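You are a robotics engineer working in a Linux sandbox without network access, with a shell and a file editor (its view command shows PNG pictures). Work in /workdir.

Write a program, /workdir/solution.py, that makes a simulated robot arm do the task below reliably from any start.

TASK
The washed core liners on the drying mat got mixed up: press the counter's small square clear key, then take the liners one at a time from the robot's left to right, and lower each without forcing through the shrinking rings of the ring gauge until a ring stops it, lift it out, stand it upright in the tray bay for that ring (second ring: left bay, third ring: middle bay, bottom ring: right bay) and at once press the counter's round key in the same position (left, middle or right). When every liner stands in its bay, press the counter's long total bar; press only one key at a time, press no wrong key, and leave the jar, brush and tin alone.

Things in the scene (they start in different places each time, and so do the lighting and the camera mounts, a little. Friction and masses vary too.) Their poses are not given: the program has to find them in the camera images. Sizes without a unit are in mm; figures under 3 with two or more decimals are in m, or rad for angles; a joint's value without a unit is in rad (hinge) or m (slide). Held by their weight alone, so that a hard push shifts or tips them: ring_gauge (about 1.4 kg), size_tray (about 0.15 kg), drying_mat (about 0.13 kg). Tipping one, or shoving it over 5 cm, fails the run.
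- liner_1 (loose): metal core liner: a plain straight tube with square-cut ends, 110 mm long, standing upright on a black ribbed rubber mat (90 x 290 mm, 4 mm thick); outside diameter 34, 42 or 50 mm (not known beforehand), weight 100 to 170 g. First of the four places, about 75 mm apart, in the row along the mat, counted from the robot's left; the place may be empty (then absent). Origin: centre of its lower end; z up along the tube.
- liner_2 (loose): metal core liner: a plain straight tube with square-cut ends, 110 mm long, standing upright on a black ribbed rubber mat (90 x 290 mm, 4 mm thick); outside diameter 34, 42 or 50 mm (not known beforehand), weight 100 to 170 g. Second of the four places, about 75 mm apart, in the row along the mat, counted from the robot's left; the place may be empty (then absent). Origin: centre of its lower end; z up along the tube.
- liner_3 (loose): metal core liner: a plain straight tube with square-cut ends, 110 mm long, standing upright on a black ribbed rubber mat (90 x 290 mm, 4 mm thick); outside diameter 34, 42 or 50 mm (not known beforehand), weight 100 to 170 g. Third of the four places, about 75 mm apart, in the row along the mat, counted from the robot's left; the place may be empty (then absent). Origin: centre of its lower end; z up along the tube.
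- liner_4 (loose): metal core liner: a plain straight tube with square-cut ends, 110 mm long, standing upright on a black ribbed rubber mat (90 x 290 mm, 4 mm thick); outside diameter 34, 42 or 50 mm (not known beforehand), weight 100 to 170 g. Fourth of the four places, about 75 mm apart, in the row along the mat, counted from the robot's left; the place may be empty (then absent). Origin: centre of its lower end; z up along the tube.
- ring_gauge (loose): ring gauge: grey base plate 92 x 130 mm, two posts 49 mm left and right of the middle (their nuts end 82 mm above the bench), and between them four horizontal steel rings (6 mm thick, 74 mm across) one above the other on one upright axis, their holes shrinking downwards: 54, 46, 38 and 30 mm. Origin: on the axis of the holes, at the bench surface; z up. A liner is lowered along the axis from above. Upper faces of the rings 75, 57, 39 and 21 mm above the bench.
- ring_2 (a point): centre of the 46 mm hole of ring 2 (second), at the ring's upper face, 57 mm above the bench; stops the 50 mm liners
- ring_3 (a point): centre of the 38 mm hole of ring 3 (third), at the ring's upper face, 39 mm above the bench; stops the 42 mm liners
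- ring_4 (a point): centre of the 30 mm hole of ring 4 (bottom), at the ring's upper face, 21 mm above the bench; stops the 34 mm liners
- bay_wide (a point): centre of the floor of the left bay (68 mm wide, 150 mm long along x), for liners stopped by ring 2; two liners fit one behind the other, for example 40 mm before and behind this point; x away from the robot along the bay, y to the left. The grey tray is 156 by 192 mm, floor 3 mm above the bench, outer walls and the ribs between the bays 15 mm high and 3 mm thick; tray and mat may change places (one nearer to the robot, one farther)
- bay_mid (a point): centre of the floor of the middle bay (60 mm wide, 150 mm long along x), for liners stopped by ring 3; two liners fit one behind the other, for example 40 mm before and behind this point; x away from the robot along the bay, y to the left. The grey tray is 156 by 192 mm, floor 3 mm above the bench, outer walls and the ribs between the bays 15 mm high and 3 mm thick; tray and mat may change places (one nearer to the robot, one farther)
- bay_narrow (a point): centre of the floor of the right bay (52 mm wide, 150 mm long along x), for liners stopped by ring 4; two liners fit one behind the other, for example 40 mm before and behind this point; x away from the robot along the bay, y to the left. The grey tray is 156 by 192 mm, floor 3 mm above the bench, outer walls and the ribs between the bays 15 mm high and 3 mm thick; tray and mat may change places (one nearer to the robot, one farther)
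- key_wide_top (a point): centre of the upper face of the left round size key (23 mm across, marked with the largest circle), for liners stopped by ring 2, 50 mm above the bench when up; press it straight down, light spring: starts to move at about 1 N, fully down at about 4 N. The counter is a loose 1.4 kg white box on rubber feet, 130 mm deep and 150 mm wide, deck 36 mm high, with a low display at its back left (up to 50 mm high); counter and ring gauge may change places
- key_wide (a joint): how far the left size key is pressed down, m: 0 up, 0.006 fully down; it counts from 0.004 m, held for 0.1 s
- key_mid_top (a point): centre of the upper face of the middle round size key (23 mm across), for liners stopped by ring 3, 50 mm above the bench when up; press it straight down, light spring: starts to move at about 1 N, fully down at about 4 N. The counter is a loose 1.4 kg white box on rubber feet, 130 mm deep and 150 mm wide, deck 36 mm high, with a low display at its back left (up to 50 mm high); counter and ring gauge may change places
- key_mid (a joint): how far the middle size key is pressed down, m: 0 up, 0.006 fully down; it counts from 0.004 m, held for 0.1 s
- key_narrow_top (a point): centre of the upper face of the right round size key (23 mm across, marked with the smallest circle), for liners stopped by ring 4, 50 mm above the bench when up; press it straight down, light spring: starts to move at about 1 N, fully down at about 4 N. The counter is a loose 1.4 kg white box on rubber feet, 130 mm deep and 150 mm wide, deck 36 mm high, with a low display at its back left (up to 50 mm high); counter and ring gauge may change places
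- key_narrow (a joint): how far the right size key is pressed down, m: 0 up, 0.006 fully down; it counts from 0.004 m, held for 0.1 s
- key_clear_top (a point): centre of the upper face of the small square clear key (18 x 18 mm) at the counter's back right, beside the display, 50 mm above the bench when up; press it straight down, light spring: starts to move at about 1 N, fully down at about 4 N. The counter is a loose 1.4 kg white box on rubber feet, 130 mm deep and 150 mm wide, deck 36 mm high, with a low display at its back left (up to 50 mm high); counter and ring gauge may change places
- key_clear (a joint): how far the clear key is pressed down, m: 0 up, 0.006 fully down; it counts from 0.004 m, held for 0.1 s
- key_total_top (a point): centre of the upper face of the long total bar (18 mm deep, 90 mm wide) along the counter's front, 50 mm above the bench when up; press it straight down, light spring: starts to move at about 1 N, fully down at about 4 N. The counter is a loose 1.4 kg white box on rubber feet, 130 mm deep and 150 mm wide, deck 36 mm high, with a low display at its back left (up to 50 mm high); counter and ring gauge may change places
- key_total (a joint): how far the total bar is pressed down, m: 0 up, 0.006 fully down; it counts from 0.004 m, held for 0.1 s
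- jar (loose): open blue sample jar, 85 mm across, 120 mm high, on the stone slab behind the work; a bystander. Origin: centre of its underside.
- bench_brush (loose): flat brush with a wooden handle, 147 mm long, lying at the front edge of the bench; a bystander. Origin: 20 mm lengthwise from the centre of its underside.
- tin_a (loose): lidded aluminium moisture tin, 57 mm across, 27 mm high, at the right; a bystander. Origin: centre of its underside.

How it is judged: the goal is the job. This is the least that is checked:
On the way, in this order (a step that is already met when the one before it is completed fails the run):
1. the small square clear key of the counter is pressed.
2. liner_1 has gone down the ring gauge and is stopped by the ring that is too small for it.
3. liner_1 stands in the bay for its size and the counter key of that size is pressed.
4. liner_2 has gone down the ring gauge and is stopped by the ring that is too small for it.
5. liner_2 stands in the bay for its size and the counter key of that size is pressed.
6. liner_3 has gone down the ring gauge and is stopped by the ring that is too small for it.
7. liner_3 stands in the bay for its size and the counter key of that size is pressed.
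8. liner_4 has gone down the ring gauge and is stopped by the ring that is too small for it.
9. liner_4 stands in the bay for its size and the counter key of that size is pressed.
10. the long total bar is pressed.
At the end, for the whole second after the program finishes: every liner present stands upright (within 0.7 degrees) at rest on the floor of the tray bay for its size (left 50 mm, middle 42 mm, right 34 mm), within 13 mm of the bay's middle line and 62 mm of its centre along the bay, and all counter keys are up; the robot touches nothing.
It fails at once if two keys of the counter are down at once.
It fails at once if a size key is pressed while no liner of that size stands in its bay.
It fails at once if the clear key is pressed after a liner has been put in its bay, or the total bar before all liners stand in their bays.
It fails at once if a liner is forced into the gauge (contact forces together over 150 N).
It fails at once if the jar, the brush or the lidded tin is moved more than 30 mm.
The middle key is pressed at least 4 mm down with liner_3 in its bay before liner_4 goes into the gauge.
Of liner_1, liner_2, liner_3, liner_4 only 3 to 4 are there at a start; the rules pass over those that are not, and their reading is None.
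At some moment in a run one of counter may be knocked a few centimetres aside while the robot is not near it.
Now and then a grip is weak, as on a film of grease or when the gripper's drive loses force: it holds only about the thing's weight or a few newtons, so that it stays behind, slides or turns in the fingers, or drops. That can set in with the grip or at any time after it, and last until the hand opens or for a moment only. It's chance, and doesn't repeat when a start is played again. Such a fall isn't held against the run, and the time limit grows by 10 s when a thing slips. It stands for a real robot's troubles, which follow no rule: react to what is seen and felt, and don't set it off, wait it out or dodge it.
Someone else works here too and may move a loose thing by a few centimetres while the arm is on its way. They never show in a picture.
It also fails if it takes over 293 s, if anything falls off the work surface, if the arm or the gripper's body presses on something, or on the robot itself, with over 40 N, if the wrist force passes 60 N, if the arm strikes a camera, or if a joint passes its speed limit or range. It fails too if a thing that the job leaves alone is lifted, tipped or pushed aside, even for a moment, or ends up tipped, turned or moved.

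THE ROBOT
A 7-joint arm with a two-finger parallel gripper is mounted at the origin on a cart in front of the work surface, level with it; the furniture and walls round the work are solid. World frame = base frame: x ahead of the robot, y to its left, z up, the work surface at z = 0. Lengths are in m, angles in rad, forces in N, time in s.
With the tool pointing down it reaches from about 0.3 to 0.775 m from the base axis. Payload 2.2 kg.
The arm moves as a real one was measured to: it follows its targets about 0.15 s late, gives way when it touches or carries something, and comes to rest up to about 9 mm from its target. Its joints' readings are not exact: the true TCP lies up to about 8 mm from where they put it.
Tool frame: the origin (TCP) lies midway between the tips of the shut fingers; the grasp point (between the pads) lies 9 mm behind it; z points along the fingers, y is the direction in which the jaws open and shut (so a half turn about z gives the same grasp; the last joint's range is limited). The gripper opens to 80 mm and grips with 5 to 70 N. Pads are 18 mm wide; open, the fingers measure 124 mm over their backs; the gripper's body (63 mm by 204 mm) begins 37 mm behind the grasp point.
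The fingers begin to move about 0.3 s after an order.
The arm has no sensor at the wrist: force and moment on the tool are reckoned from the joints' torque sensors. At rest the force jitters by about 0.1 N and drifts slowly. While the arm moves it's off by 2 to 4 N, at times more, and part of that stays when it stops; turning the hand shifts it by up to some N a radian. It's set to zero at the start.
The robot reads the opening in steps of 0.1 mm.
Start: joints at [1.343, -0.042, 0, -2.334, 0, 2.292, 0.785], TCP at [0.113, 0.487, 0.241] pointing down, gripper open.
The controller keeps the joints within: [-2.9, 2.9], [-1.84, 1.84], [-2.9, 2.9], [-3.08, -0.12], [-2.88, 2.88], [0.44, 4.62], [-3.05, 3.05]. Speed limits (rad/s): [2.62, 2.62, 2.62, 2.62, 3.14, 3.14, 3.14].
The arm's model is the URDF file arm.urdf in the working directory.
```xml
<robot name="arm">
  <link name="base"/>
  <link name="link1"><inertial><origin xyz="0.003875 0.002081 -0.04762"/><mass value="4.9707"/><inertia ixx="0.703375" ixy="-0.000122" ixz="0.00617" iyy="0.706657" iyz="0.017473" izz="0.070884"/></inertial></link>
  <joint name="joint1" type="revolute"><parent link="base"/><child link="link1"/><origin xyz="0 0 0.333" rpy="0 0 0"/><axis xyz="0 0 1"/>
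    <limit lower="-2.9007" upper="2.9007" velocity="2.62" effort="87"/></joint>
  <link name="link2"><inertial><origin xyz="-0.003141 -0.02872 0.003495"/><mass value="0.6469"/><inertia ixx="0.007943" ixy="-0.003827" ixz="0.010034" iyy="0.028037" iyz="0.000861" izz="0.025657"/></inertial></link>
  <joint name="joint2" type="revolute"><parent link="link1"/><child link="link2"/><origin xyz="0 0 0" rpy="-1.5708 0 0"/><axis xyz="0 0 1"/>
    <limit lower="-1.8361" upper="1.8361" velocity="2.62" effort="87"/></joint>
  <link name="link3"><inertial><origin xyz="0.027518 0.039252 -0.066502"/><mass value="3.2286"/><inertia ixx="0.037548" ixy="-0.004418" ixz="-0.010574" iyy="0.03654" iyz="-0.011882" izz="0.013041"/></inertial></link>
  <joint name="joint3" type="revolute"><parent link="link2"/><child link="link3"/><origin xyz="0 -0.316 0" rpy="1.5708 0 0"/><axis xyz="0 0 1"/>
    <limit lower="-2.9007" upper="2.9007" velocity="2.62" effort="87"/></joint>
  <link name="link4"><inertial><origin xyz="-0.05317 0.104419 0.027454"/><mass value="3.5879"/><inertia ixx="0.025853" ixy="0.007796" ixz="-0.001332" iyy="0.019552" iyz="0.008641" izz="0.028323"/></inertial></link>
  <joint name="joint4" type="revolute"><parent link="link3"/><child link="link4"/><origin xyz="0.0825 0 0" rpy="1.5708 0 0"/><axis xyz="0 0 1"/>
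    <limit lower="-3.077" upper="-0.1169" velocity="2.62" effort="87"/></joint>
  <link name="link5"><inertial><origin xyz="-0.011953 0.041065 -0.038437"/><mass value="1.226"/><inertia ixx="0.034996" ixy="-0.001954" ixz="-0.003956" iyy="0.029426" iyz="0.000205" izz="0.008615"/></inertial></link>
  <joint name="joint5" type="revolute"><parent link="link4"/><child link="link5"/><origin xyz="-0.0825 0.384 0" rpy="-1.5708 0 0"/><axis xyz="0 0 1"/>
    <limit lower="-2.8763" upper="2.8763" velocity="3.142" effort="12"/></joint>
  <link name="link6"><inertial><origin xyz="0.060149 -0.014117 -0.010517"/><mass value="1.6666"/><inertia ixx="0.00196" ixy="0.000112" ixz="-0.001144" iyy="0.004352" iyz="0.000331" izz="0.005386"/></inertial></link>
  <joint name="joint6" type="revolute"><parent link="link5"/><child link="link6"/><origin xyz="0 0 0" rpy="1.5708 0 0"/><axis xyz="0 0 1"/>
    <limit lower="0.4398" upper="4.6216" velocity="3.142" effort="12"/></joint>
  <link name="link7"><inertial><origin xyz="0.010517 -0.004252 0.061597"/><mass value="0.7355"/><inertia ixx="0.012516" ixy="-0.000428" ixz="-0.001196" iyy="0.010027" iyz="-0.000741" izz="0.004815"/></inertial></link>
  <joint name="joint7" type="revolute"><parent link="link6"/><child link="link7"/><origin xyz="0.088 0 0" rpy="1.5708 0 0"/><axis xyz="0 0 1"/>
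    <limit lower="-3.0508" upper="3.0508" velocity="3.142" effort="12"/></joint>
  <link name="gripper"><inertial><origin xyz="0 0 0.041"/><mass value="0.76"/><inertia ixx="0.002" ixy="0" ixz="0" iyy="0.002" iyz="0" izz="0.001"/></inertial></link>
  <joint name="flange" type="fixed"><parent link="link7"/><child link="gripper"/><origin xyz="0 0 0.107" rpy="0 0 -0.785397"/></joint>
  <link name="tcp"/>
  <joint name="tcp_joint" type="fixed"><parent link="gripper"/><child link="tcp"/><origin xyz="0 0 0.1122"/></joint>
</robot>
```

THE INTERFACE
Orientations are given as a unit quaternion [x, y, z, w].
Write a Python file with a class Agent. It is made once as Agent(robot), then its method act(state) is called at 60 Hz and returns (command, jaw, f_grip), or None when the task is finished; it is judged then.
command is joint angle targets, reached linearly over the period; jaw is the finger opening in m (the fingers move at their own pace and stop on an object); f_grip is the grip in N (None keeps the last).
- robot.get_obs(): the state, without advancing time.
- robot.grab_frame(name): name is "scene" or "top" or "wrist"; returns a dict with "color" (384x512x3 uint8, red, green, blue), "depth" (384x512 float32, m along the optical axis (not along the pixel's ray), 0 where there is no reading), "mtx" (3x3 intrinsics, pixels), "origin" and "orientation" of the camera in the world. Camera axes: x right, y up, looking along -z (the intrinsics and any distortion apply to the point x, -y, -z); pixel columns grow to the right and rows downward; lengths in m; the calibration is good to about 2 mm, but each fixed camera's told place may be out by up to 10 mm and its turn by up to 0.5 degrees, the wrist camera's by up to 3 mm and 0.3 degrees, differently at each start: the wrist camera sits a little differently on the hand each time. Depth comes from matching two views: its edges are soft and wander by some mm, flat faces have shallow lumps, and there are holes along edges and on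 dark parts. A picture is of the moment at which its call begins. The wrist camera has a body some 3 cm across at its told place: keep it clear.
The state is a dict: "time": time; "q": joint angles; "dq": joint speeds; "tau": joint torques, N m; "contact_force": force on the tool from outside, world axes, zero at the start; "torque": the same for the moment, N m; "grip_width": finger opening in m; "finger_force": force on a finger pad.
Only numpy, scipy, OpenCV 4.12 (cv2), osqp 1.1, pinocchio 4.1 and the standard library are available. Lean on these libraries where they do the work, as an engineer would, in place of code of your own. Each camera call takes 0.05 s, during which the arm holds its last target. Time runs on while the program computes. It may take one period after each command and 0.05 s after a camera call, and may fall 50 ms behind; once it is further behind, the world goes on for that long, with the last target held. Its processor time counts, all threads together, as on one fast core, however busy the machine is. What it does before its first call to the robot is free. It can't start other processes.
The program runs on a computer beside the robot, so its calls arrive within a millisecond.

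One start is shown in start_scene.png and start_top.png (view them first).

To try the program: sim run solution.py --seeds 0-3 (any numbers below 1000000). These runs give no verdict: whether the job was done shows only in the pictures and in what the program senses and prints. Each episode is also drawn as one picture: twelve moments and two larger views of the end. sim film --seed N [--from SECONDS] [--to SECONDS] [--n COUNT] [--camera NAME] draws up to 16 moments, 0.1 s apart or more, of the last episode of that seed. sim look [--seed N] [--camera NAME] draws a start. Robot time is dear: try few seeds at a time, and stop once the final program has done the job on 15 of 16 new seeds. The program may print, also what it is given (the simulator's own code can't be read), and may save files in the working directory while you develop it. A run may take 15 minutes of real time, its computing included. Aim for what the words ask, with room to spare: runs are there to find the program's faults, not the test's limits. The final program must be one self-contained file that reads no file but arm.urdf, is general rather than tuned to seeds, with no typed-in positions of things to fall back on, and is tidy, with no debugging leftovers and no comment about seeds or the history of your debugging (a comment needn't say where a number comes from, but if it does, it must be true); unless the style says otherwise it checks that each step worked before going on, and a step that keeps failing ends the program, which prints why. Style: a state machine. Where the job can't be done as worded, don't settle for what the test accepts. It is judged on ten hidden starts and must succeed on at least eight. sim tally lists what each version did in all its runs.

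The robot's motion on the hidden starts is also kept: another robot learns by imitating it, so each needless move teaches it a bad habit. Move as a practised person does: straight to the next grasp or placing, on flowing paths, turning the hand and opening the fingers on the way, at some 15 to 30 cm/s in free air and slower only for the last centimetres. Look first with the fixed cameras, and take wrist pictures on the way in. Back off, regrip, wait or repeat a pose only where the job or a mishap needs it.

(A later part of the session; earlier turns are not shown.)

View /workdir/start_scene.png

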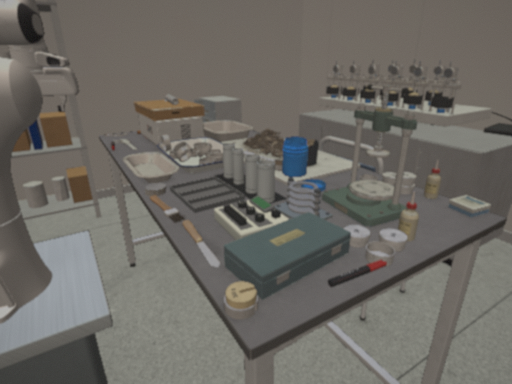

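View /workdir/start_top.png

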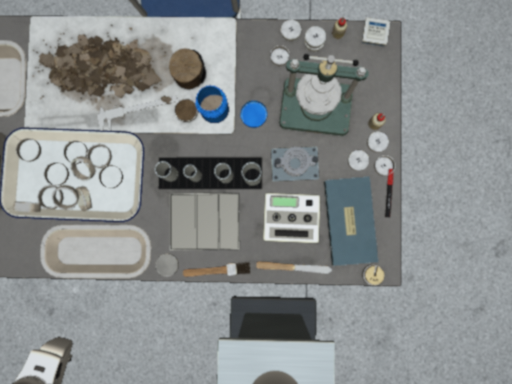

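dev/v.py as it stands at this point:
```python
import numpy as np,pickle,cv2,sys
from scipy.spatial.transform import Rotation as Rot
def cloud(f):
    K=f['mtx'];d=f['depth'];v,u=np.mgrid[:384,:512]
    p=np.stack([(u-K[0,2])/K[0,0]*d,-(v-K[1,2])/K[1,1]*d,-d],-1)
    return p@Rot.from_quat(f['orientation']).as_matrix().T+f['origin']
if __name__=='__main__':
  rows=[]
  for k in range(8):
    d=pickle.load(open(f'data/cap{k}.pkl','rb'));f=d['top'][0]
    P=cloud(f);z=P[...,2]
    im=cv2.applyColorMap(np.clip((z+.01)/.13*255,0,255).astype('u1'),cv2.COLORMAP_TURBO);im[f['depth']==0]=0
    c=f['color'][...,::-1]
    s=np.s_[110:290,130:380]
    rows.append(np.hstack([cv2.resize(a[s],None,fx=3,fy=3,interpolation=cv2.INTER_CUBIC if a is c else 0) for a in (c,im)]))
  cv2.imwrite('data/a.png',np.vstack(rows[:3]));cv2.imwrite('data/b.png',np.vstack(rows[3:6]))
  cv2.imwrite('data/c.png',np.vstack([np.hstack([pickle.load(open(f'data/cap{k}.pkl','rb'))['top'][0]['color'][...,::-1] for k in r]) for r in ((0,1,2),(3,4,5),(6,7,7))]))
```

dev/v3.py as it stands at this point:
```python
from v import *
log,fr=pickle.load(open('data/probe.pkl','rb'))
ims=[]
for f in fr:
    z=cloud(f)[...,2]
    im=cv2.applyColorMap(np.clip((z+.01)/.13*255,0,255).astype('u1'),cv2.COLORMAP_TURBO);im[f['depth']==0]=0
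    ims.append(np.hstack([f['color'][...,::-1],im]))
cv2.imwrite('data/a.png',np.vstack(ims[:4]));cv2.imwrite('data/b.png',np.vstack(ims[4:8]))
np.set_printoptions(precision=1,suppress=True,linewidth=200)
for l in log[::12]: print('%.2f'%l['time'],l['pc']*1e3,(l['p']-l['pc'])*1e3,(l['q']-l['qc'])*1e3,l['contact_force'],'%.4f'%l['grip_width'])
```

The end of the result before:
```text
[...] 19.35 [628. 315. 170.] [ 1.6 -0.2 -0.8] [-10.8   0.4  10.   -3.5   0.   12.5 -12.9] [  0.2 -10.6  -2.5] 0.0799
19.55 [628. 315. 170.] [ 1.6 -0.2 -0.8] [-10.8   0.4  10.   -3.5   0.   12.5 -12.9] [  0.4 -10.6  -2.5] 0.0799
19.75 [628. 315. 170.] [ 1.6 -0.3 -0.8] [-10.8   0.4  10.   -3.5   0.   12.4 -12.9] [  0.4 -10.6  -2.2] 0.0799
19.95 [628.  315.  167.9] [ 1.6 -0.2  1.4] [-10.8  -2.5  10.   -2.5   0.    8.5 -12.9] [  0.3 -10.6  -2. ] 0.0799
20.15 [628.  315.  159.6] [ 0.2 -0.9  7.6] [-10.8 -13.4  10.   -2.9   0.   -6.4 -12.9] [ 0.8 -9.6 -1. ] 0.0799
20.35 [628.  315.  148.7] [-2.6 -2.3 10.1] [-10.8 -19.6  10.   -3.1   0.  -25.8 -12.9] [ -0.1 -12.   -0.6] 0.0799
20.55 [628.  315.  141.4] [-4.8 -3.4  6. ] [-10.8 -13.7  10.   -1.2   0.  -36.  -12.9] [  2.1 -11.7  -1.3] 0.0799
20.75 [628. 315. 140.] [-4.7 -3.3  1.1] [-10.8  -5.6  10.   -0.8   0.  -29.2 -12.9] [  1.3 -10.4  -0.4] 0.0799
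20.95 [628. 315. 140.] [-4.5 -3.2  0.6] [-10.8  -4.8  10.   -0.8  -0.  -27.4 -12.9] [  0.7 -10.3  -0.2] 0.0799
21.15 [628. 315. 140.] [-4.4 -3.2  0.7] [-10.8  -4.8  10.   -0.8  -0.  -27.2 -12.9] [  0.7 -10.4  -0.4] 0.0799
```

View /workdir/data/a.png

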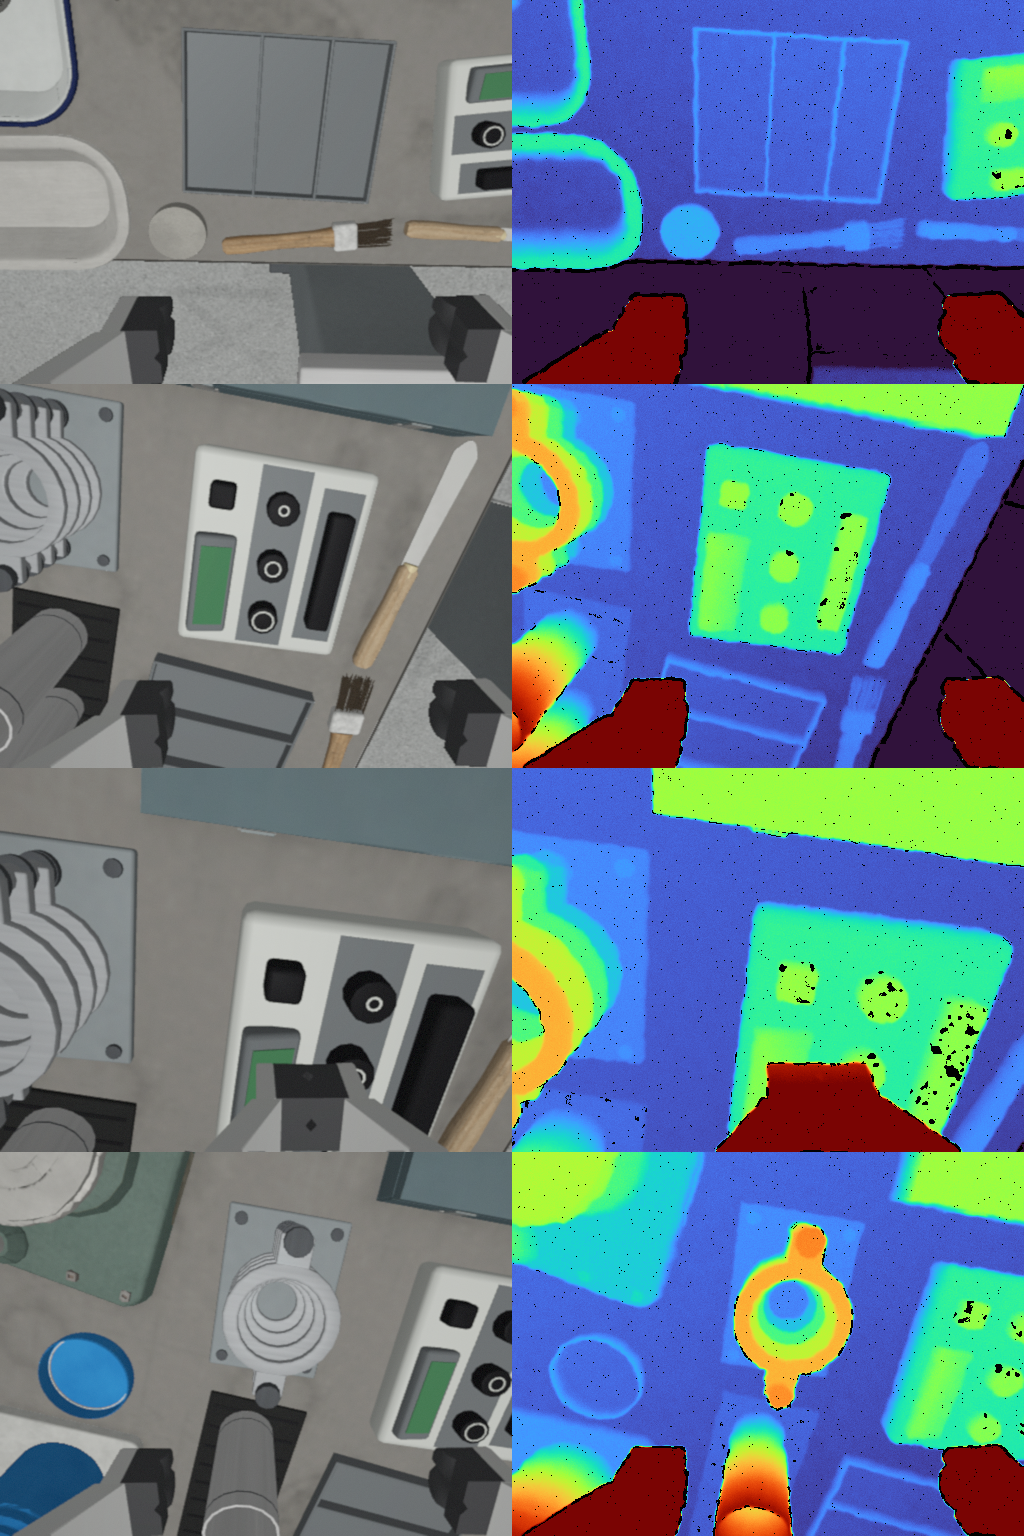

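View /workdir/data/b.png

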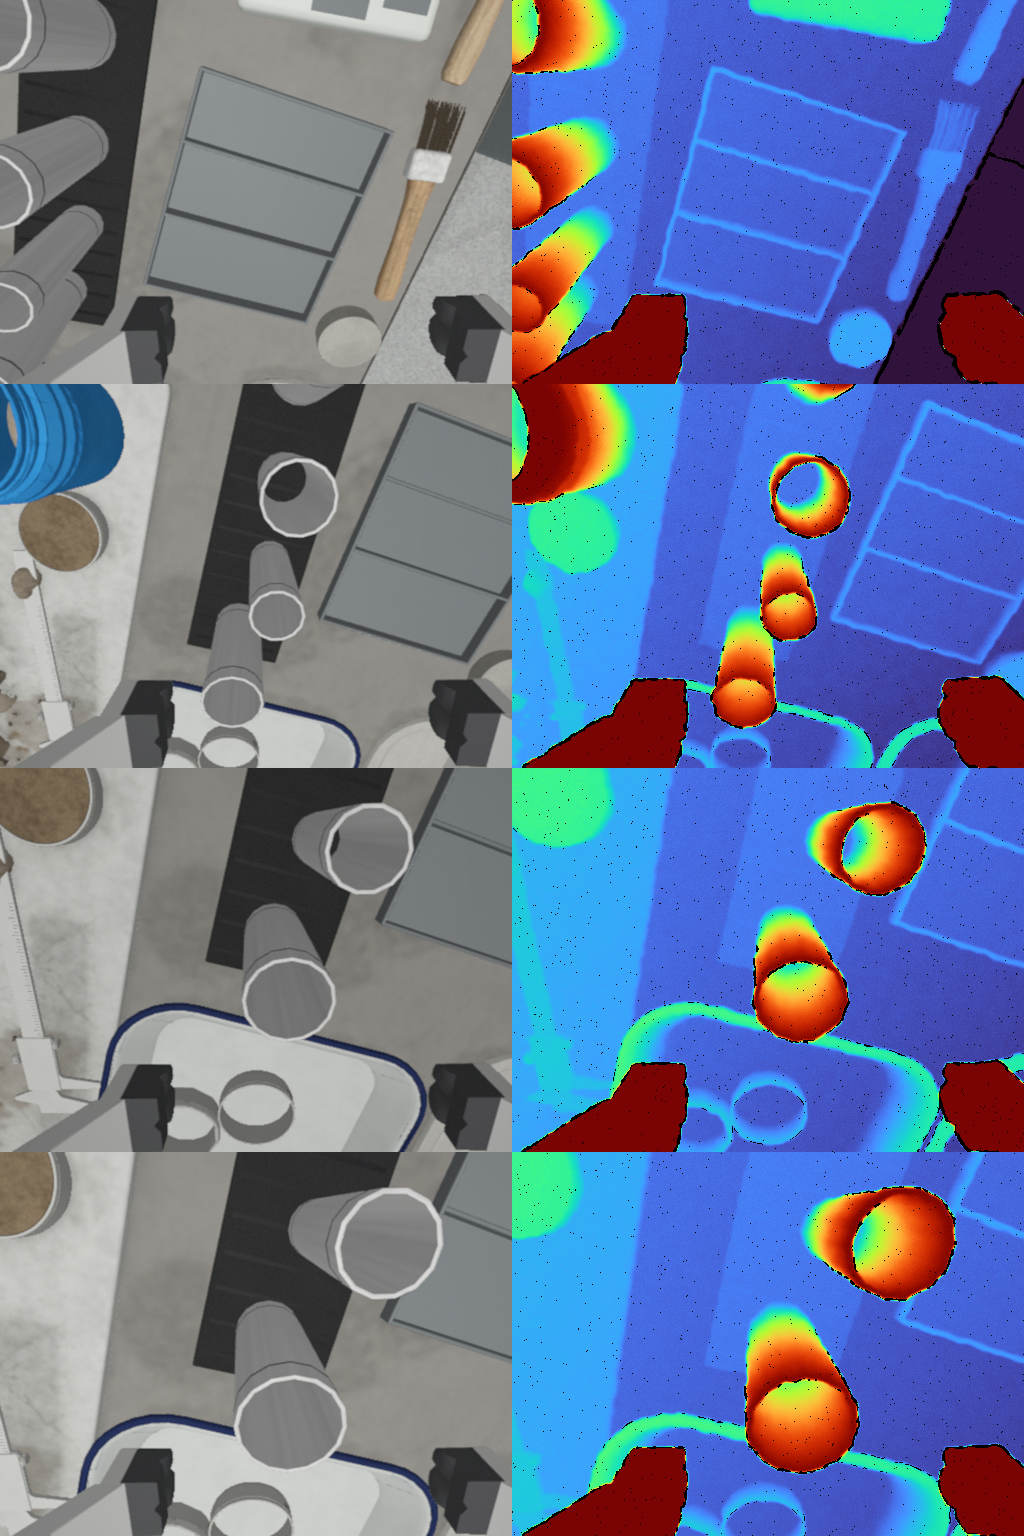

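```bash
cd /workdir; cat > dev/id.py <<'E'
from v import *
import pinocchio as pin
from scipy.signal import savgol_filter
from scipy.optimize import least_squares
np.set_printoptions(precision=3,suppress=True,linewidth=200)
log,fr=pickle.load(open('data/probe.pkl','rb'))
m=pin.buildModelFromUrdf('arm.urdf');D=m.createData();fid=m.getFrameId('tcp')
t=np.array([l['time'] for l in log]);q=np.array([l['q'] for l in log]);qc=np.array([l['qc'] for l in log]);dq=np.array([l['dq'] for l in log])
print('noise',q[-20:].std(0)*1e3,dq[-20:].std(0))
tt=np.arange(0,t[-1],1/60);I=lambda a,s=0:np.array([np.interp(tt-s,t,c) for c in a.T]).T
Q=I(q);V=savgol_filter(Q,7,3,deriv=1,delta=1/60,axis=0);A=savgol_filter(Q,9,3,deriv=2,delta=1/60,axis=0)
Js=np.array([pin.computeFrameJacobian(m,D,x,m.getFrameId('gripper'),pin.LOCAL_WORLD_ALIGNED) for x in Q])
dyn=np.array([pin.rnea(m,D,a,b,c)-pin.computeGeneralizedGravity(m,D,a).copy() for a,b,c in zip(Q,V,A)])
dyn=np.array([pin.rnea(m,D,a,b,c).copy()-pin.rnea(m,D,a,0*b,0*c).copy() for a,b,c in zip(Q,V,A)])
Kq=np.array([40,30,50,25,35,25,10.]);Kx=np.array([750]*3+[15.]*3);Dq=np.array([4,6,5,5,3,2,1.]);Dx=np.array([37]*3+[2.]*3)
K=np.einsum('nij,i,nik->njk',Js,Kx,Js)+np.diag(Kq);Dm=np.einsum('nij,i,nik->njk',Js,Dx,Js)+np.diag(Dq)
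for dl in [1/60,2/60,3/60,4/60]:
  E=I(qc,dl)-Q
  r=np.einsum('njk,nk->nj',K,E)-np.einsum('njk,nk->nj',Dm,V)-dyn
  print(dl)
  for j in [0,1,2,3,5,6]:
    ok=abs(V[:,j])>.02
    X=np.c_[np.sign(V[:,j]),V[:,j],A[:,j],np.ones(len(V))][ok];c=np.linalg.lstsq(X,r[ok,j],rcond=None)[0];print(j,c,np.std(r[ok,j]-X@c).round(3))
print('static torque');
for f in fr:
    i=np.argmin(abs(tt-f['st']['time']));print(K[i]@(I(qc)[i]-Q[i]))
for f in fr:
    P=cloud(f);z=P[...,2];ok=(f['depth']>0)&(abs(z)<.012)&(f['color'][...,0].astype(int)-f['color'][...,2]>3)&(f['color'][...,0]<150)
    X=np.c_[P[ok][:,:2]-f['origin'][:2],np.ones(ok.sum())];zz=z[ok];w=np.ones(len(zz),bool)
    for _ in range(6):
        c=np.linalg.lstsq(X[w],zz[w],rcond=None)[0];r=zz-X@c;w=abs(r)<2*r[w].std()
    pin.framesForwardKinematics(m,D,f['st']['q']);T=D.oMf[fid]
    print(f['n'],c*1e3,r[w].std()*1e3,w.sum(),T.rotation.T@(f['origin']-T.translation)*1e3,Rot.from_matrix(T.rotation.T@Rot.from_quat(f['orientation']).as_matrix()).as_rotvec())
E
python dev/id.py
```

View /workdir/pics/film_9_0.png

```text
noise [0.009 0.01  0.01  0.01  0.009 0.029 0.007] [0.001 0.002 0.002 0.002 0.001 0.002 0.002]
0.016666666666666666
0 [ 1.509 16.148  2.146  0.46 ] 0.668
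1 [ 2.478  1.508  0.847 -1.268] 1.236
2 [ 5.184  0.147 -1.523 -0.631] 3.34
3 [1.146 5.213 0.991 0.643] 1.077
5 [ 0.763  0.051 -0.093  0.464] 0.251
6 [ 0.375  2.078  0.34  -0.02 ] 0.343
0.03333333333333333
0 [ 1.359 12.497  1.542  0.383] 0.498
1 [ 2.22   1.333  0.684 -1.226] 0.934
2 [ 3.998 -0.014 -1.185 -0.439] 2.469
3 [1.019 4.236 0.741 0.652] 0.796
5 [ 0.792  0.036 -0.057  0.432] 0.189
6 [ 0.373  1.611  0.255 -0.033] 0.254
0.05
0 [1.219 8.778 0.997 0.297] 0.339
1 [ 1.965  1.116  0.529 -1.186] 0.63
2 [ 2.835 -0.152 -0.778 -0.255] 1.609
3 [0.899 3.205 0.504 0.666] 0.517
5 [ 0.821  0.029 -0.019  0.401] 0.127
6 [ 0.371  1.13   0.175 -0.045] 0.165
0.06666666666666667
0 [1.089 5.    0.514 0.203] 0.194
1 [ 1.713  0.856  0.382 -1.147] 0.333
2 [ 1.696 -0.27  -0.302 -0.076] 0.762
3 [0.788 2.12  0.282 0.684] 0.243
5 [0.85  0.03  0.018 0.37 ] 0.066
6 [ 0.371  0.637  0.102 -0.055] 0.077
static torque
[-0.894  0.194  1.025  1.576  0.181 -0.606  0.542]
[-0.972  0.003  0.554  1.313  0.129  1.152  0.309]
[-0.841 -0.711  0.693  1.136 -0.156  0.976 -0.427]
[ 0.41  -0.195 -0.18   1.382  0.1   -0.489  0.309]
[ 1.012 -2.084 -0.455  0.026  0.097  1.214  0.254]
[ 1.074  0.045 -0.396  1.458  0.061 -0.476  0.308]
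[ 0.646  0.186 -0.582  1.38   0.026 -0.09   0.3  ]
[ 1.105 -0.017  0.028  0.727  0.054  1.211  0.28 ]
a [15.745 -5.481  2.691] 0.6184805075893908 48204 [ 70.533 -12.642 -90.574] [2.04  2.04  0.346]
counter [ 15.296 -12.143   3.227] 0.5588251218913171 51961 [ 70.555 -12.636 -90.58 ] [2.04  2.04  0.346]
counter2 [ 15.16  -10.837   3.955] 0.48045140470833453 58846 [ 70.533 -12.643 -90.575] [2.04  2.04  0.346]
gauge [ 16.242 -15.866   5.03 ] 0.5369682316163287 57358 [ 70.547 -12.645 -90.585] [2.04  2.04  0.346]
tray [20.782 -7.905  3.401] 0.5532601848939686 39222 [ 70.544 -12.647 -90.586] [2.04  2.04  0.346]
liners [ 23.214 -10.772   5.035] 0.5579142819807651 39586 [ 70.534 -12.653 -90.588] [2.04  2.04  0.346]
liner1 [25.318 -8.199  5.585] 0.5147578017968005 38069 [ 70.528 -12.645 -90.583] [2.04  2.04  0.346]
liner1b [25.171 -8.466  5.748] 0.49488459944994706 41922 [ 70.55  -12.642 -90.58 ] [2.04  2.04  0.346]
```

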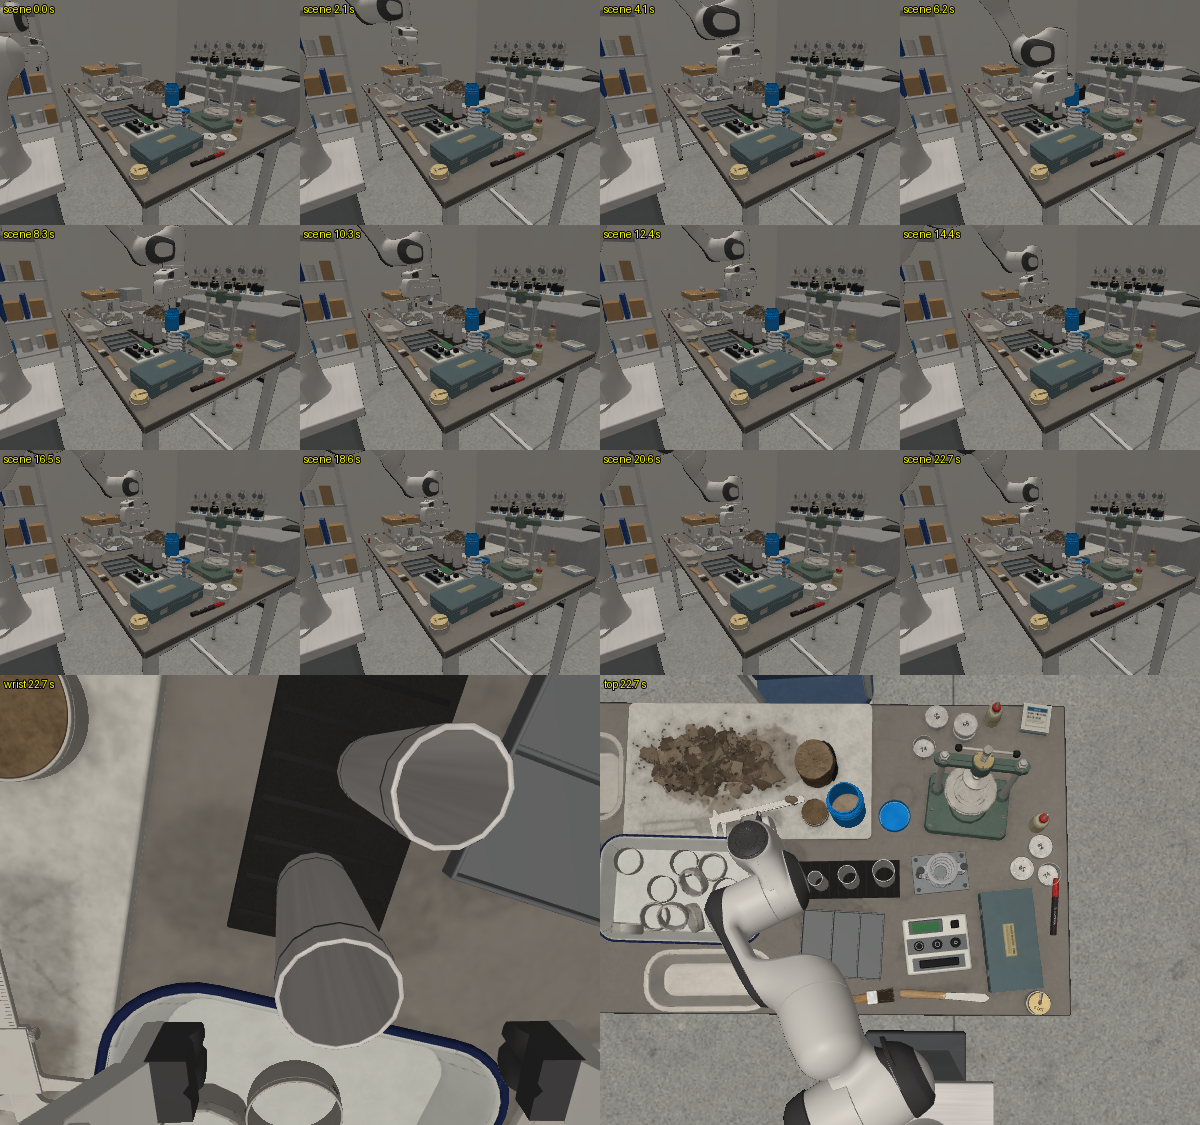

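```bash
cd /workdir; sed -i 's/for dl in \[1.60,2.60,3.60,4.60\]/for dl in [4.5\/60,5\/60,5.5\/60,6\/60]/' dev/id.py; python dev/id.py | head -30; cat > dev/id2.py <<'E'
from v import *
import pinocchio as pin
from scipy.optimize import least_squares
np.set_printoptions(precision=2,suppress=True,linewidth=200)
log,fr=pickle.load(open('data/probe.pkl','rb'))
m=pin.buildModelFromUrdf('arm.urdf');D=m.createData();fid=m.getFrameId('tcp')
def fk(q): pin.framesForwardKinematics(m,D,q);return D.oMf[fid].homogeneous.copy()
obs=[];ims=[]
for f in fr:
    P=cloud(f);z=P[...,2];ok=(f['depth']>0)&(abs(z)<.012)&(f['color'][...,0].astype(int)-f['color'][...,2]>3)&(f['color'][...,0]<150)
    X=np.c_[P[ok][:,:2]-f['origin'][:2],np.ones(ok.sum())];zz=z[ok];w=np.ones(len(zz),bool)
    for _ in range(6):
        c=np.linalg.lstsq(X[w],zz[w],rcond=None)[0];r=zz-X@c;w=abs(r)<2*r[w].std()
    T=np.linalg.inv(fk(f['st']['q']));obs.append((f['st']['q'],P[ok][w][::50]@T[:3,:3].T+T[:3,3]))
    zr=z-((P[...,:2]-f['origin'][:2])@c[:2]+c[2])
    ims.append(cv2.applyColorMap(np.clip((zr+.005)/.010*255,0,255).astype('u1'),cv2.COLORMAP_TURBO))
    if f['n']=='gauge': print('ring z',np.median(zr[(zr>.07)&(zr<.079)&(np.hypot(P[...,0]-.64,P[...,1]+.03)<.05)]))
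    if f['n'].startswith('counter'): print('deck z',np.median(zr[(zr>.03)&(zr<.041)&(f['color'][...,0]>170)]))
    if f['n'].startswith('liner'):
      for c0 in ([.628,.315],[.616,.247]):
        s=(np.hypot(P[...,0]-c0[0],P[...,1]-c0[1])<.04)&(zr>.02)&(zr<.10)&(f['depth']>0)
        Q=P[s]
        def res(x): return np.hypot(Q[:,0]-x[0]-x[2]*(Q[:,2]-.11),Q[:,1]-x[1]-x[3]*(Q[:,2]-.11))-x[4]
        x=least_squares(res,[*c0,0,0,.02],loss='cauchy',f_scale=.001).x;print(f['n'],x*1e3,-c[:2]*1e3,np.median(abs(res(x)))*1e3)
cv2.imwrite('data/a.png',np.vstack([np.hstack(ims[:3]),np.hstack(ims[3:6])]))
def res(x):
    o=[]
    for q,p in obs:
        T=fk(q+x[:7]);p=p@pin.exp3(x[7:10]).T;o.append(p@T[2,:3]+T[2,3]+x[10])
    return np.r_[np.concatenate(o),x*.05]
x=least_squares(res,np.zeros(11)).x;print(x*1e3,res(x).std()*1e3)
for q,p in obs:
    T=fk(q+x[:7]);p=p@pin.exp3(x[7:10]).T@T[:3,:3].T+T[:3,3];print(np.linalg.lstsq(np.c_[p[:,:2]-T[:2,3],np.ones(len(p))],p[:,2]+x[10],rcond=None)[0]*1e3)
E
python dev/id2.py
```

View /workdir/data/a.png

```text
noise [0.009 0.01  0.01  0.01  0.009 0.029 0.007] [0.001 0.002 0.002 0.002 0.001 0.002 0.002]
0.075
0 [1.027 3.087 0.304 0.153] 0.133
1 [ 1.589  0.706  0.314 -1.128] 0.204
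2 [ 1.14  -0.308 -0.032  0.011] 0.348
3 [0.737 1.554 0.178 0.695] 0.115
5 [0.865 0.035 0.037 0.354] 0.04
6 [ 0.372  0.384  0.068 -0.059] 0.033
0.08333333333333333
0 [0.966 1.173 0.094 0.103] 0.098
1 [ 1.464  0.555  0.245 -1.11 ] 0.151
2 [ 0.584 -0.345  0.238  0.098] 0.096
3 [0.685 0.987 0.075 0.706] 0.075
5 [0.879 0.04  0.056 0.339] 0.03
6 [ 0.372  0.132  0.035 -0.064] 0.011
0.09166666666666666
0 [ 0.907 -0.76  -0.083  0.05 ] 0.112
1 [ 1.342  0.386  0.182 -1.092] 0.234
2 [ 0.042 -0.357  0.539  0.183] 0.489
3 [ 0.638  0.397 -0.02   0.719] 0.19
5 [0.894 0.049 0.075 0.324] 0.047
6 [ 0.373 -0.125  0.005 -0.068] 0.054
0.1
0 [ 0.848 -2.693 -0.26  -0.002] 0.162
1 [ 1.219  0.216  0.119 -1.074] 0.372
2 [-0.5   -0.369  0.84   0.268] 0.898
3 [ 0.59  -0.194 -0.115  0.732] 0.322
5 [0.909 0.058 0.094 0.308] 0.076
6 [ 0.374 -0.383 -0.025 -0.071] 0.097
static torque
deck z 0.03591308578054231
deck z 0.03593021782082063
ring z 0.07499564545356685
liners [622.91 311.06 -24.78  13.38  19.76] [-23.21  10.77] 0.3863468751248034
liners [613.96 241.78 -15.73  19.21  15.8 ] [-23.21  10.77] 0.2990243763625281
liner1 [623.86 312.25 -25.62  14.78  19.75] [-25.32   8.2 ] 0.30811190613309547
liner1 [615.04 243.7  -22.94  12.98  15.81] [-25.32   8.2 ] 0.28402708288393674
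liner1b [623.3  312.51 -24.26   8.37  19.79] [-25.17   8.47] 0.28176515033509314
liner1b [614.4  244.1  -25.51  13.27  15.8 ] [-25.17   8.47] 0.31348294123160775
[ 0.   12.6   3.63  8.27 23.02 -7.32  0.15 -5.88  2.38  0.15  1.39] 0.545320691596837
[ 0.04  0.01 -0.05]
[-0.18 -0.01  0.1 ]
[-0.06 -1.02 -0.04]
[ 0.2   0.12 -0.08]
[-0.41 -0.13  0.02]
[ 0.16  0.51 -0.05]
[0.64 0.89 0.03]
[0.51 1.17 0.11]
```

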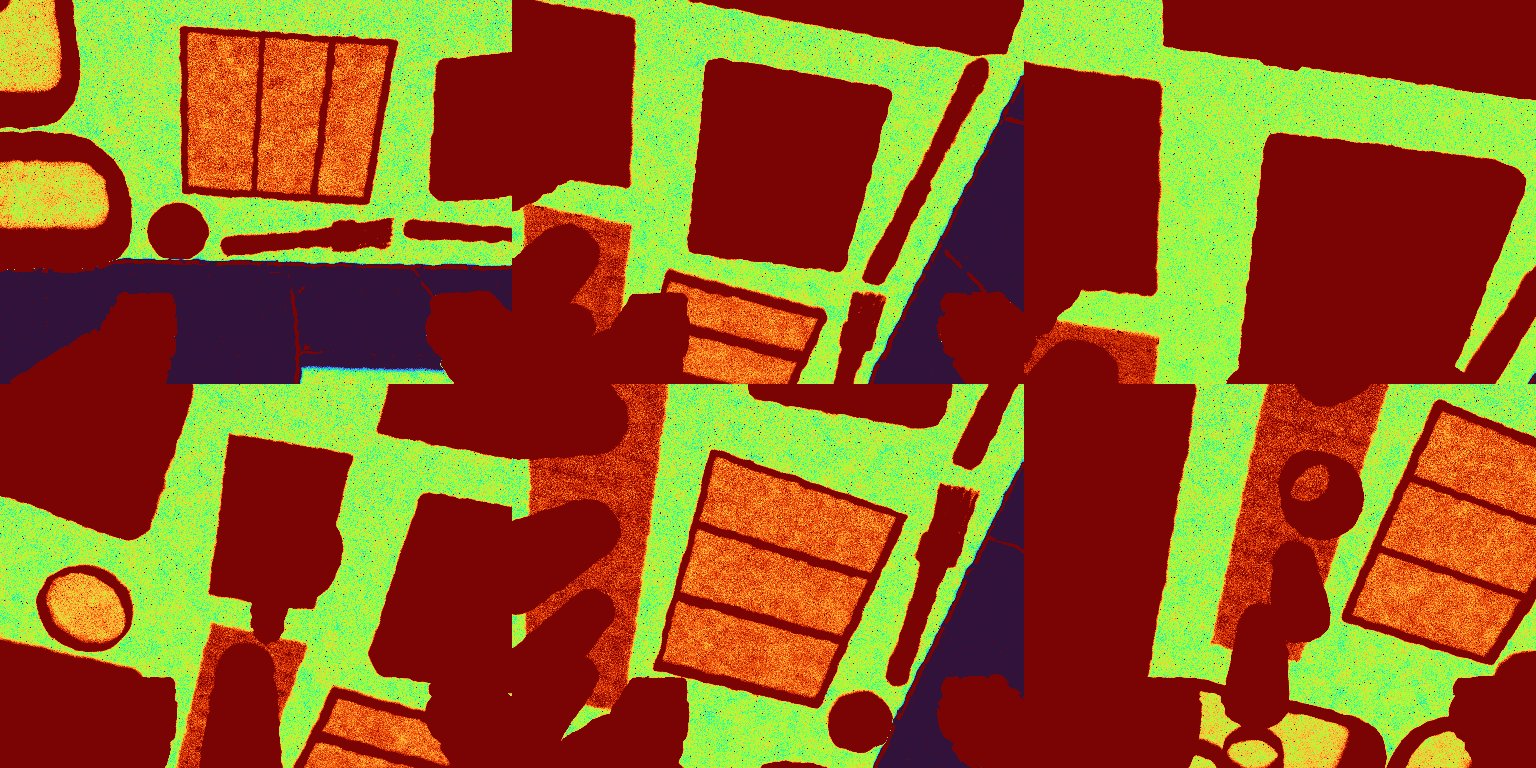

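```bash
cd /workdir; cat > dev/g.py <<'E'
from v import *
import pinocchio as pin
np.set_printoptions(precision=2,suppress=True,linewidth=200)
log,fr=pickle.load(open('data/probe.pkl','rb'))
m=pin.buildModelFromUrdf('arm.urdf');D=m.createData();fid=m.getFrameId('tcp')
def fk(q): pin.framesForwardKinematics(m,D,q);return D.oMf[fid].homogeneous.copy()
f=fr[1];P=cloud(f);c=np.array([15.296,-12.143,3.227])*1e-3
Rl=pin.exp3(np.array([-c[1],c[0],0]));P=(P-f['origin'])@Rl.T+f['origin']-[0,0,c[2]]
z=P[...,2];ok=f['depth']>0
print('table',np.median(z[abs(z)<.005]))
def comps(mask):
    n,l,s,_=cv2.connectedComponentsWithStats(mask.astype('u1'));return [l==i for i in range(1,n) if s[i,4]>200]
near=np.hypot(P[...,0]-.475,P[...,1]+.03)<.11
dk=max(comps((abs(z-.036)<.002)&near),key=np.sum);r=cv2.minAreaRect((P[dk][:,:2]*1e3).astype('f4'));print(r)
a=np.radians((r[2]+45)%90-45);R2=np.array([[np.cos(a),-np.sin(a)],[np.sin(a),np.cos(a)]])
for k in comps(cv2.morphologyEx(((abs(z-.049)<.003)&near).astype('u1'),cv2.MORPH_CLOSE,np.ones((3,3)))):
    k=k&(abs(z-.049)<.003);p=(P[k][:,:2]*1e3-r[0])@R2;lo,hi=np.percentile(p,[.3,99.7],axis=0);print((lo+hi)/2,hi-lo,np.median(z[k]))
ims=[]
for k in range(8):
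    d=pickle.load(open(f'data/cap{k}.pkl','rb'));f=d['wrist'][0];T=fk(d['st']['q'])
    p=(cloud(f)[(f['depth']>0)&(f['depth']<.16)]-T[:3,3])@T[:3,:3]*1e3
    o=[]
    for s in (-1,1):
        a=p[p[:,1]*s>0];tip=np.percentile(a[:,2],99);b=a[(a[:,2]>tip-14)&(a[:,2]<tip-3)]
        face=b[(b[:,1]*s>44)&(b[:,1]*s<50)];x=np.median(face[:,0]);b=b[b[:,0]>x-2.5]
        o+=[x,*np.percentile(b[:,1],[3,97]),tip]
    print(np.array(o),d['st']['grip_width'])
    if k<2:
      im=np.zeros((500,1400,3),'u1')
      for q in p: cv2.circle(im,(int(700+q[1]*8),int(80-q[2]*8)),1,tuple(map(int,cv2.applyColorMap(np.uint8([[np.clip((q[0]+12)*10,0,255)]]),cv2.COLORMAP_TURBO)[0,0])),-1)
      ims.append(im)
cv2.imwrite('data/a.png',np.vstack(ims))
f=fr[5];P=cloud(f);s=(P[...,0]>.72)&(P[...,2]>.1)&(f['depth']>0);print('jar',np.percentile(P[s],[1,99.5],axis=0)*1e3)
E
python dev/g.py
```

View /workdir/data/a.png

```text
table 0.0003101918963234829
((466.4445495605469, -27.498939514160156), (126.28412628173828, 146.55130004882812), 6.886868953704834)
[   9.05 -111.13] [57.07  4.52] 0.049773821446448936
[ 41.73 -44.46] [17.85 16.48] 0.049771145901424944
[ -0.46 -41.28] [21.91 22.03] 0.04994035292554564
[-42.19   0.61] [18.49 88.54] 0.049817201015330985
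[46.87 22.06] [18.05 73.3 ] 0.04732555193939004
[-0.13  0.76] [20.08 21.65] 0.04994198982839066
[-0.22 42.44] [20.51 22.55] 0.049909719246634086
[  2.54 -54.77 -38.53  11.46   6.43  41.1   55.69   8.2 ] 0.08055
[  8.72 -52.9  -39.1    6.49 -12.71  41.6   69.29  14.36] 0.08055
[  6.16 -52.7  -38.99   7.     3.15  40.58  57.34  11.01] 0.08055
[  6.99 -55.09 -41.48   7.61   2.47  38.58  57.85  13.15] 0.08055
[  8.61 -53.1  -39.76   9.3    4.72  40.08  59.76  14.03] 0.08055
[ 10.39 -52.39 -38.74   9.39  -7.77  42.43  67.59  17.07] 0.08055
[  8.28 -52.74 -38.23   7.66  -3.23  41.3   62.49  10.89] 0.08055
[  8.15 -54.7  -40.44   7.75  -7.27  40.31  65.54  14.01] 0.08055
jar [[747.26 155.33 101.37]
 [773.43 219.39 140.27]]
```

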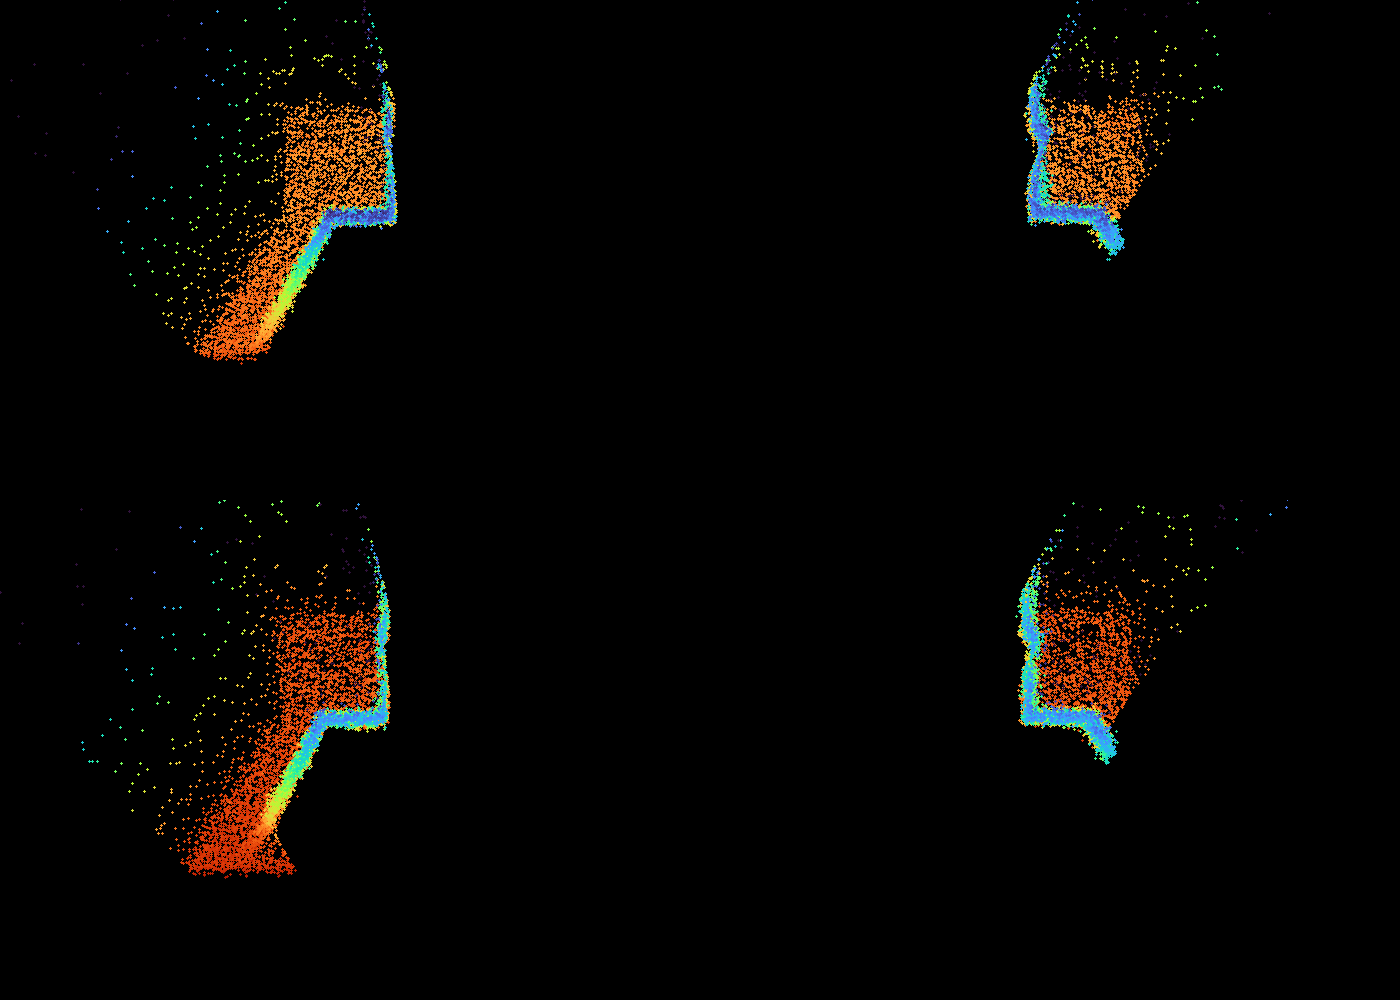

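```bash
cd /workdir; cat > dev/g2.py <<'E'
from v import *
import pinocchio as pin
np.set_printoptions(precision=2,suppress=True,linewidth=200)
m=pin.buildModelFromUrdf('arm.urdf');D=m.createData();fid=m.getFrameId('tcp')
def fk(q): pin.framesForwardKinematics(m,D,q);return D.oMf[fid].homogeneous.copy()
O=[]
for k in range(8):
  for i in range(2):
    d=pickle.load(open(f'data/cap{k}.pkl','rb'));f=d['wrist'][i];T=fk(d['st']['q'])
    p=(cloud(f)[(f['depth']>0)&(f['depth']<.16)]-T[:3,3])@T[:3,:3]*1e3
    o=np.zeros(3)
    for _ in range(4):
        x,y,z=(p-o).T;ay=abs(y)-40.27
        side=(ay>3)&(ay<11)&(z>-14)&(z<-4)&(abs(x-9)<5)
        sh=(ay>2)&(ay<6)&(abs(x)<6)&(abs(z+17)<5)
        inn=(abs(ay)<5)&(abs(x)<6)&(z>-14)&(z<-3)
        o+=[np.median(x[side])-9,(np.median(y[inn&(y>0)])+np.median(y[inn&(y<0)]))/2,np.median(z[sh])+17]
    print(o,np.linalg.norm(o),side.sum(),sh.sum(),inn.sum());O.append(o)
print(np.mean(O,0))
E
python dev/g2.py
cat > dev/servo.py <<'E'
import numpy as np,pinocchio as pin
from collections import deque
m=pin.buildModelFromUrdf('arm.urdf');D=m.createData();fid=m.getFrameId('tcp');gid=m.getFrameId('gripper')
Kq=np.array([40,30,50,25,35,25,10.]);Kx=np.array([750]*3+[15.]*3);Dq=np.array([4,6,5,5,3,2,1.]);Dx=np.array([37]*3+[2.]*3)
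FC=np.array([.95,1.45,.55,.68,.8,.88,.37]);ARM=np.array([.1,.2,.2,.1,.07,.07,.04])
def fk(q): pin.framesForwardKinematics(m,D,q);return D.oMf[fid].copy()
def KD(q):
    J=pin.computeFrameJacobian(m,D,q,gid,pin.LOCAL_WORLD_ALIGNED);return J.T*Kx@J+np.diag(Kq),J.T*Dx@J+np.diag(Dq),pin.crba(m,D,q)+np.diag(ARM)
def ik(q,P):
    c,n=np.cos(P[3]),np.sin(P[3]);R=np.array([[c,n,0],[n,-c,0],[0,0,-1.]]);q=q.copy()
    for _ in range(3):
        T=fk(q);J=pin.computeFrameJacobian(m,D,q,fid,pin.LOCAL_WORLD_ALIGNED)
        q+=np.linalg.solve(np.vstack([J,np.eye(7)[2]]),np.r_[P[:3]-T.translation,pin.log3(R@T.rotation.T),-q[2]])
    return q
way=[([.62,.3,.2,-1.1],.1),([.62,.3,.25,-1.1],.2),([.45,-.03,.22,-1.1],.28),([.45,-.03,.185,-1.1],.08),None,([.45,-.03,.12,-1.1],.05),([.45,-.03,.2,-1.1],.15),([.66,.2,.2,-.3],.28),([.66,.2,.12,-.3],.15),([.66,.2,.09,-.3],.03),None,([.663,.202,.09,-.3],.03),None]
raw=np.array(way[0][0]);R=[];marks=[]
for w in way[1:]:
    if w is None: R+=[raw]*50;marks.append(len(R));continue
    g=np.array(w[0]);n=int(np.linalg.norm((g-raw)[:3])/w[1]*60)+1;R+=[raw+(g-raw)*i/n for i in range(1,n+1)];raw=g
R=np.array([R[0]]*30+R)
from scipy.ndimage import uniform_filter1d as U
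R=U(U(R,16,axis=0,mode='nearest'),9,axis=0,mode='nearest')
q=np.array([0,0,0,-2,0,2,2.])
for _ in range(5):q=ik(q,R[0])
QR=[]
for P in R:q=ik(q,P);QR.append(q)
QR=np.array(QR);V=np.diff(QR,axis=0,prepend=QR[:1])*60;A=np.diff(V,axis=0,prepend=V[:1])*60
def run(kp,ki,fr,lam,v0,seed,al=.4):
    rg=np.random.default_rng(seed);F=FC*rg.uniform(.8,1.25,7);b=np.array([.1,-1.1,.1,.7,0,.34,0])*rg.uniform(0,1.5)
    q=QR[0].copy();v=np.zeros(7);us=deque([q.copy()]*6,6);ti=np.zeros(7);E=[];ff=np.zeros(7);UU=[]
    for i in range(len(QR)):
        K,Dm,M=KD(q);e=QR[max(i-5,0)]-q
        ti+=ki/60*K@e;ff+=al*(fr*FC*np.tanh((V[i]+lam*e)/v0)-ff)
        u=QR[i]+kp*e+np.linalg.solve(K,Dm@V[i]+M@A[i]+ff+ti);us.append(u);UU.append(u-QR[i])
        T=fk(q);T2=fk(q+e);E.append(np.r_[T.translation-T2.translation,pin.log3(T.rotation@T2.rotation.T)])
        h=1/240;W=M+h*Dm
        for s in range(4):
            uu=us[0]+(us[1]-us[0])*(s+1)/4
            rhs=M@v+h*(K@(uu-q)-b)
            for _ in range(4):
              for j in range(7):
                r=rhs[j]-W[j]@v+W[j,j]*v[j];v[j]=np.sign(r)*max(abs(r)-h*F[j],0)/W[j,j]
            q=q+h*v
    E=np.array(E)*1e3;tip=E[:,:2]+.08*np.c_[-E[:,4],E[:,3]];n=np.linalg.norm(tip,axis=1)
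    return [n[40:].max(),np.sqrt((n[40:]**2).mean())]+[n[k+30-35:k+30-10].max() for k in marks]+[n[marks[0]+30:marks[0]+100].max(),abs(E[40:,3:5]).mean(),np.abs(np.diff(UU,2,axis=0)).mean()*1e3]
np.set_printoptions(precision=2,suppress=True,linewidth=200)
for c in [(0,0,.9,0,.01),(0,2,.9,0,.01),(.5,2,.9,0,.01),(.5,2,.85,4,.015),(.5,2,.8,4,.008),(.8,3,.8,4,.015),(.3,1.5,.8,8,.015),(.5,3,.8,3,.02),(.5,1,.8,4,.01),(1,4,.8,2,.02)]:
    print(c,np.mean([run(*c,s) for s in range(4)],0))
E
python dev/servo.py
```

```text
[-2.05  1.69  0.09] 2.659724001199703 1316 1111 1071
[-2.07  1.76  0.11] 2.721149460557034 1335 1086 1115
[-0.18  0.81 -0.33] 0.897190930316966 1232 1118 1274
[-0.24  0.85 -0.29] 0.9252430496409858 1267 1126 1250
[-2.84  1.03  1.28] 3.278667649961367 1290 1058 1023
[-2.93  1.02  1.29] 3.3636763531376532 1294 1076 1046
[-1.59 -1.42  0.44] 2.1819373045833594 1294 1087 1209
[-1.6  -1.36  0.43] 2.1478700992599906 1247 1103 1192
[-0.22  0.66  3.44] 3.5107556450888184 1186 1049 1154
[-0.16  0.68  3.45] 3.5233651399720873 1188 1042 1117
[1.41 1.4  2.31] 3.0497508013710175 1125 1109 1049
[1.44 1.43 2.37] 3.122615468523629 1173 1087 1119
[-0.3   1.64 -1.32] 2.127158717966664 1194 1152 1278
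[-0.34  1.64 -1.27] 2.104962981388842 1293 1147 1264
[-0.38 -0.33  0.18] 0.5401008791712361 1179 1099 1127
[-0.29 -0.27  0.19] 0.43420142062854183 1156 1131 1130
[-0.77  0.7   0.77]
(0, 0, 0.9, 0, 0.01) [3.39 1.73 1.33 2.08 1.44 1.62 3.22 0.19]
(0, 2, 0.9, 0, 0.01) [3.68 1.24 1.02 0.4  1.89 1.09 1.23 0.19]
(0.5, 2, 0.9, 0, 0.01) [3.2  1.11 1.12 0.55 1.56 0.86 1.   0.19]
(0.5, 2, 0.85, 4, 0.015) [3.27 1.08 0.88 0.64 1.46 0.63 1.17 0.17]
(0.5, 2, 0.8, 4, 0.008) [3.27 1.05 0.67 0.44 1.26 0.6  1.27 0.18]
(0.8, 3, 0.8, 4, 0.015) [5.67 1.76 0.75 0.77 1.13 0.81 1.18 0.19]
(0.3, 1.5, 0.8, 8, 0.015) [3.34 1.08 0.81 0.62 0.99 0.6  1.5  0.17]
(0.5, 3, 0.8, 3, 0.02) [3.68 1.22 0.75 0.68 1.92 0.78 1.2  0.17]
(0.5, 1, 0.8, 4, 0.01) [3.01 1.08 0.78 0.77 0.93 0.71 1.63 0.17]
(1, 4, 0.8, 2, 0.02) [45.97 11.06  0.88 25.35 41.12  1.1   3.34  0.36]
```

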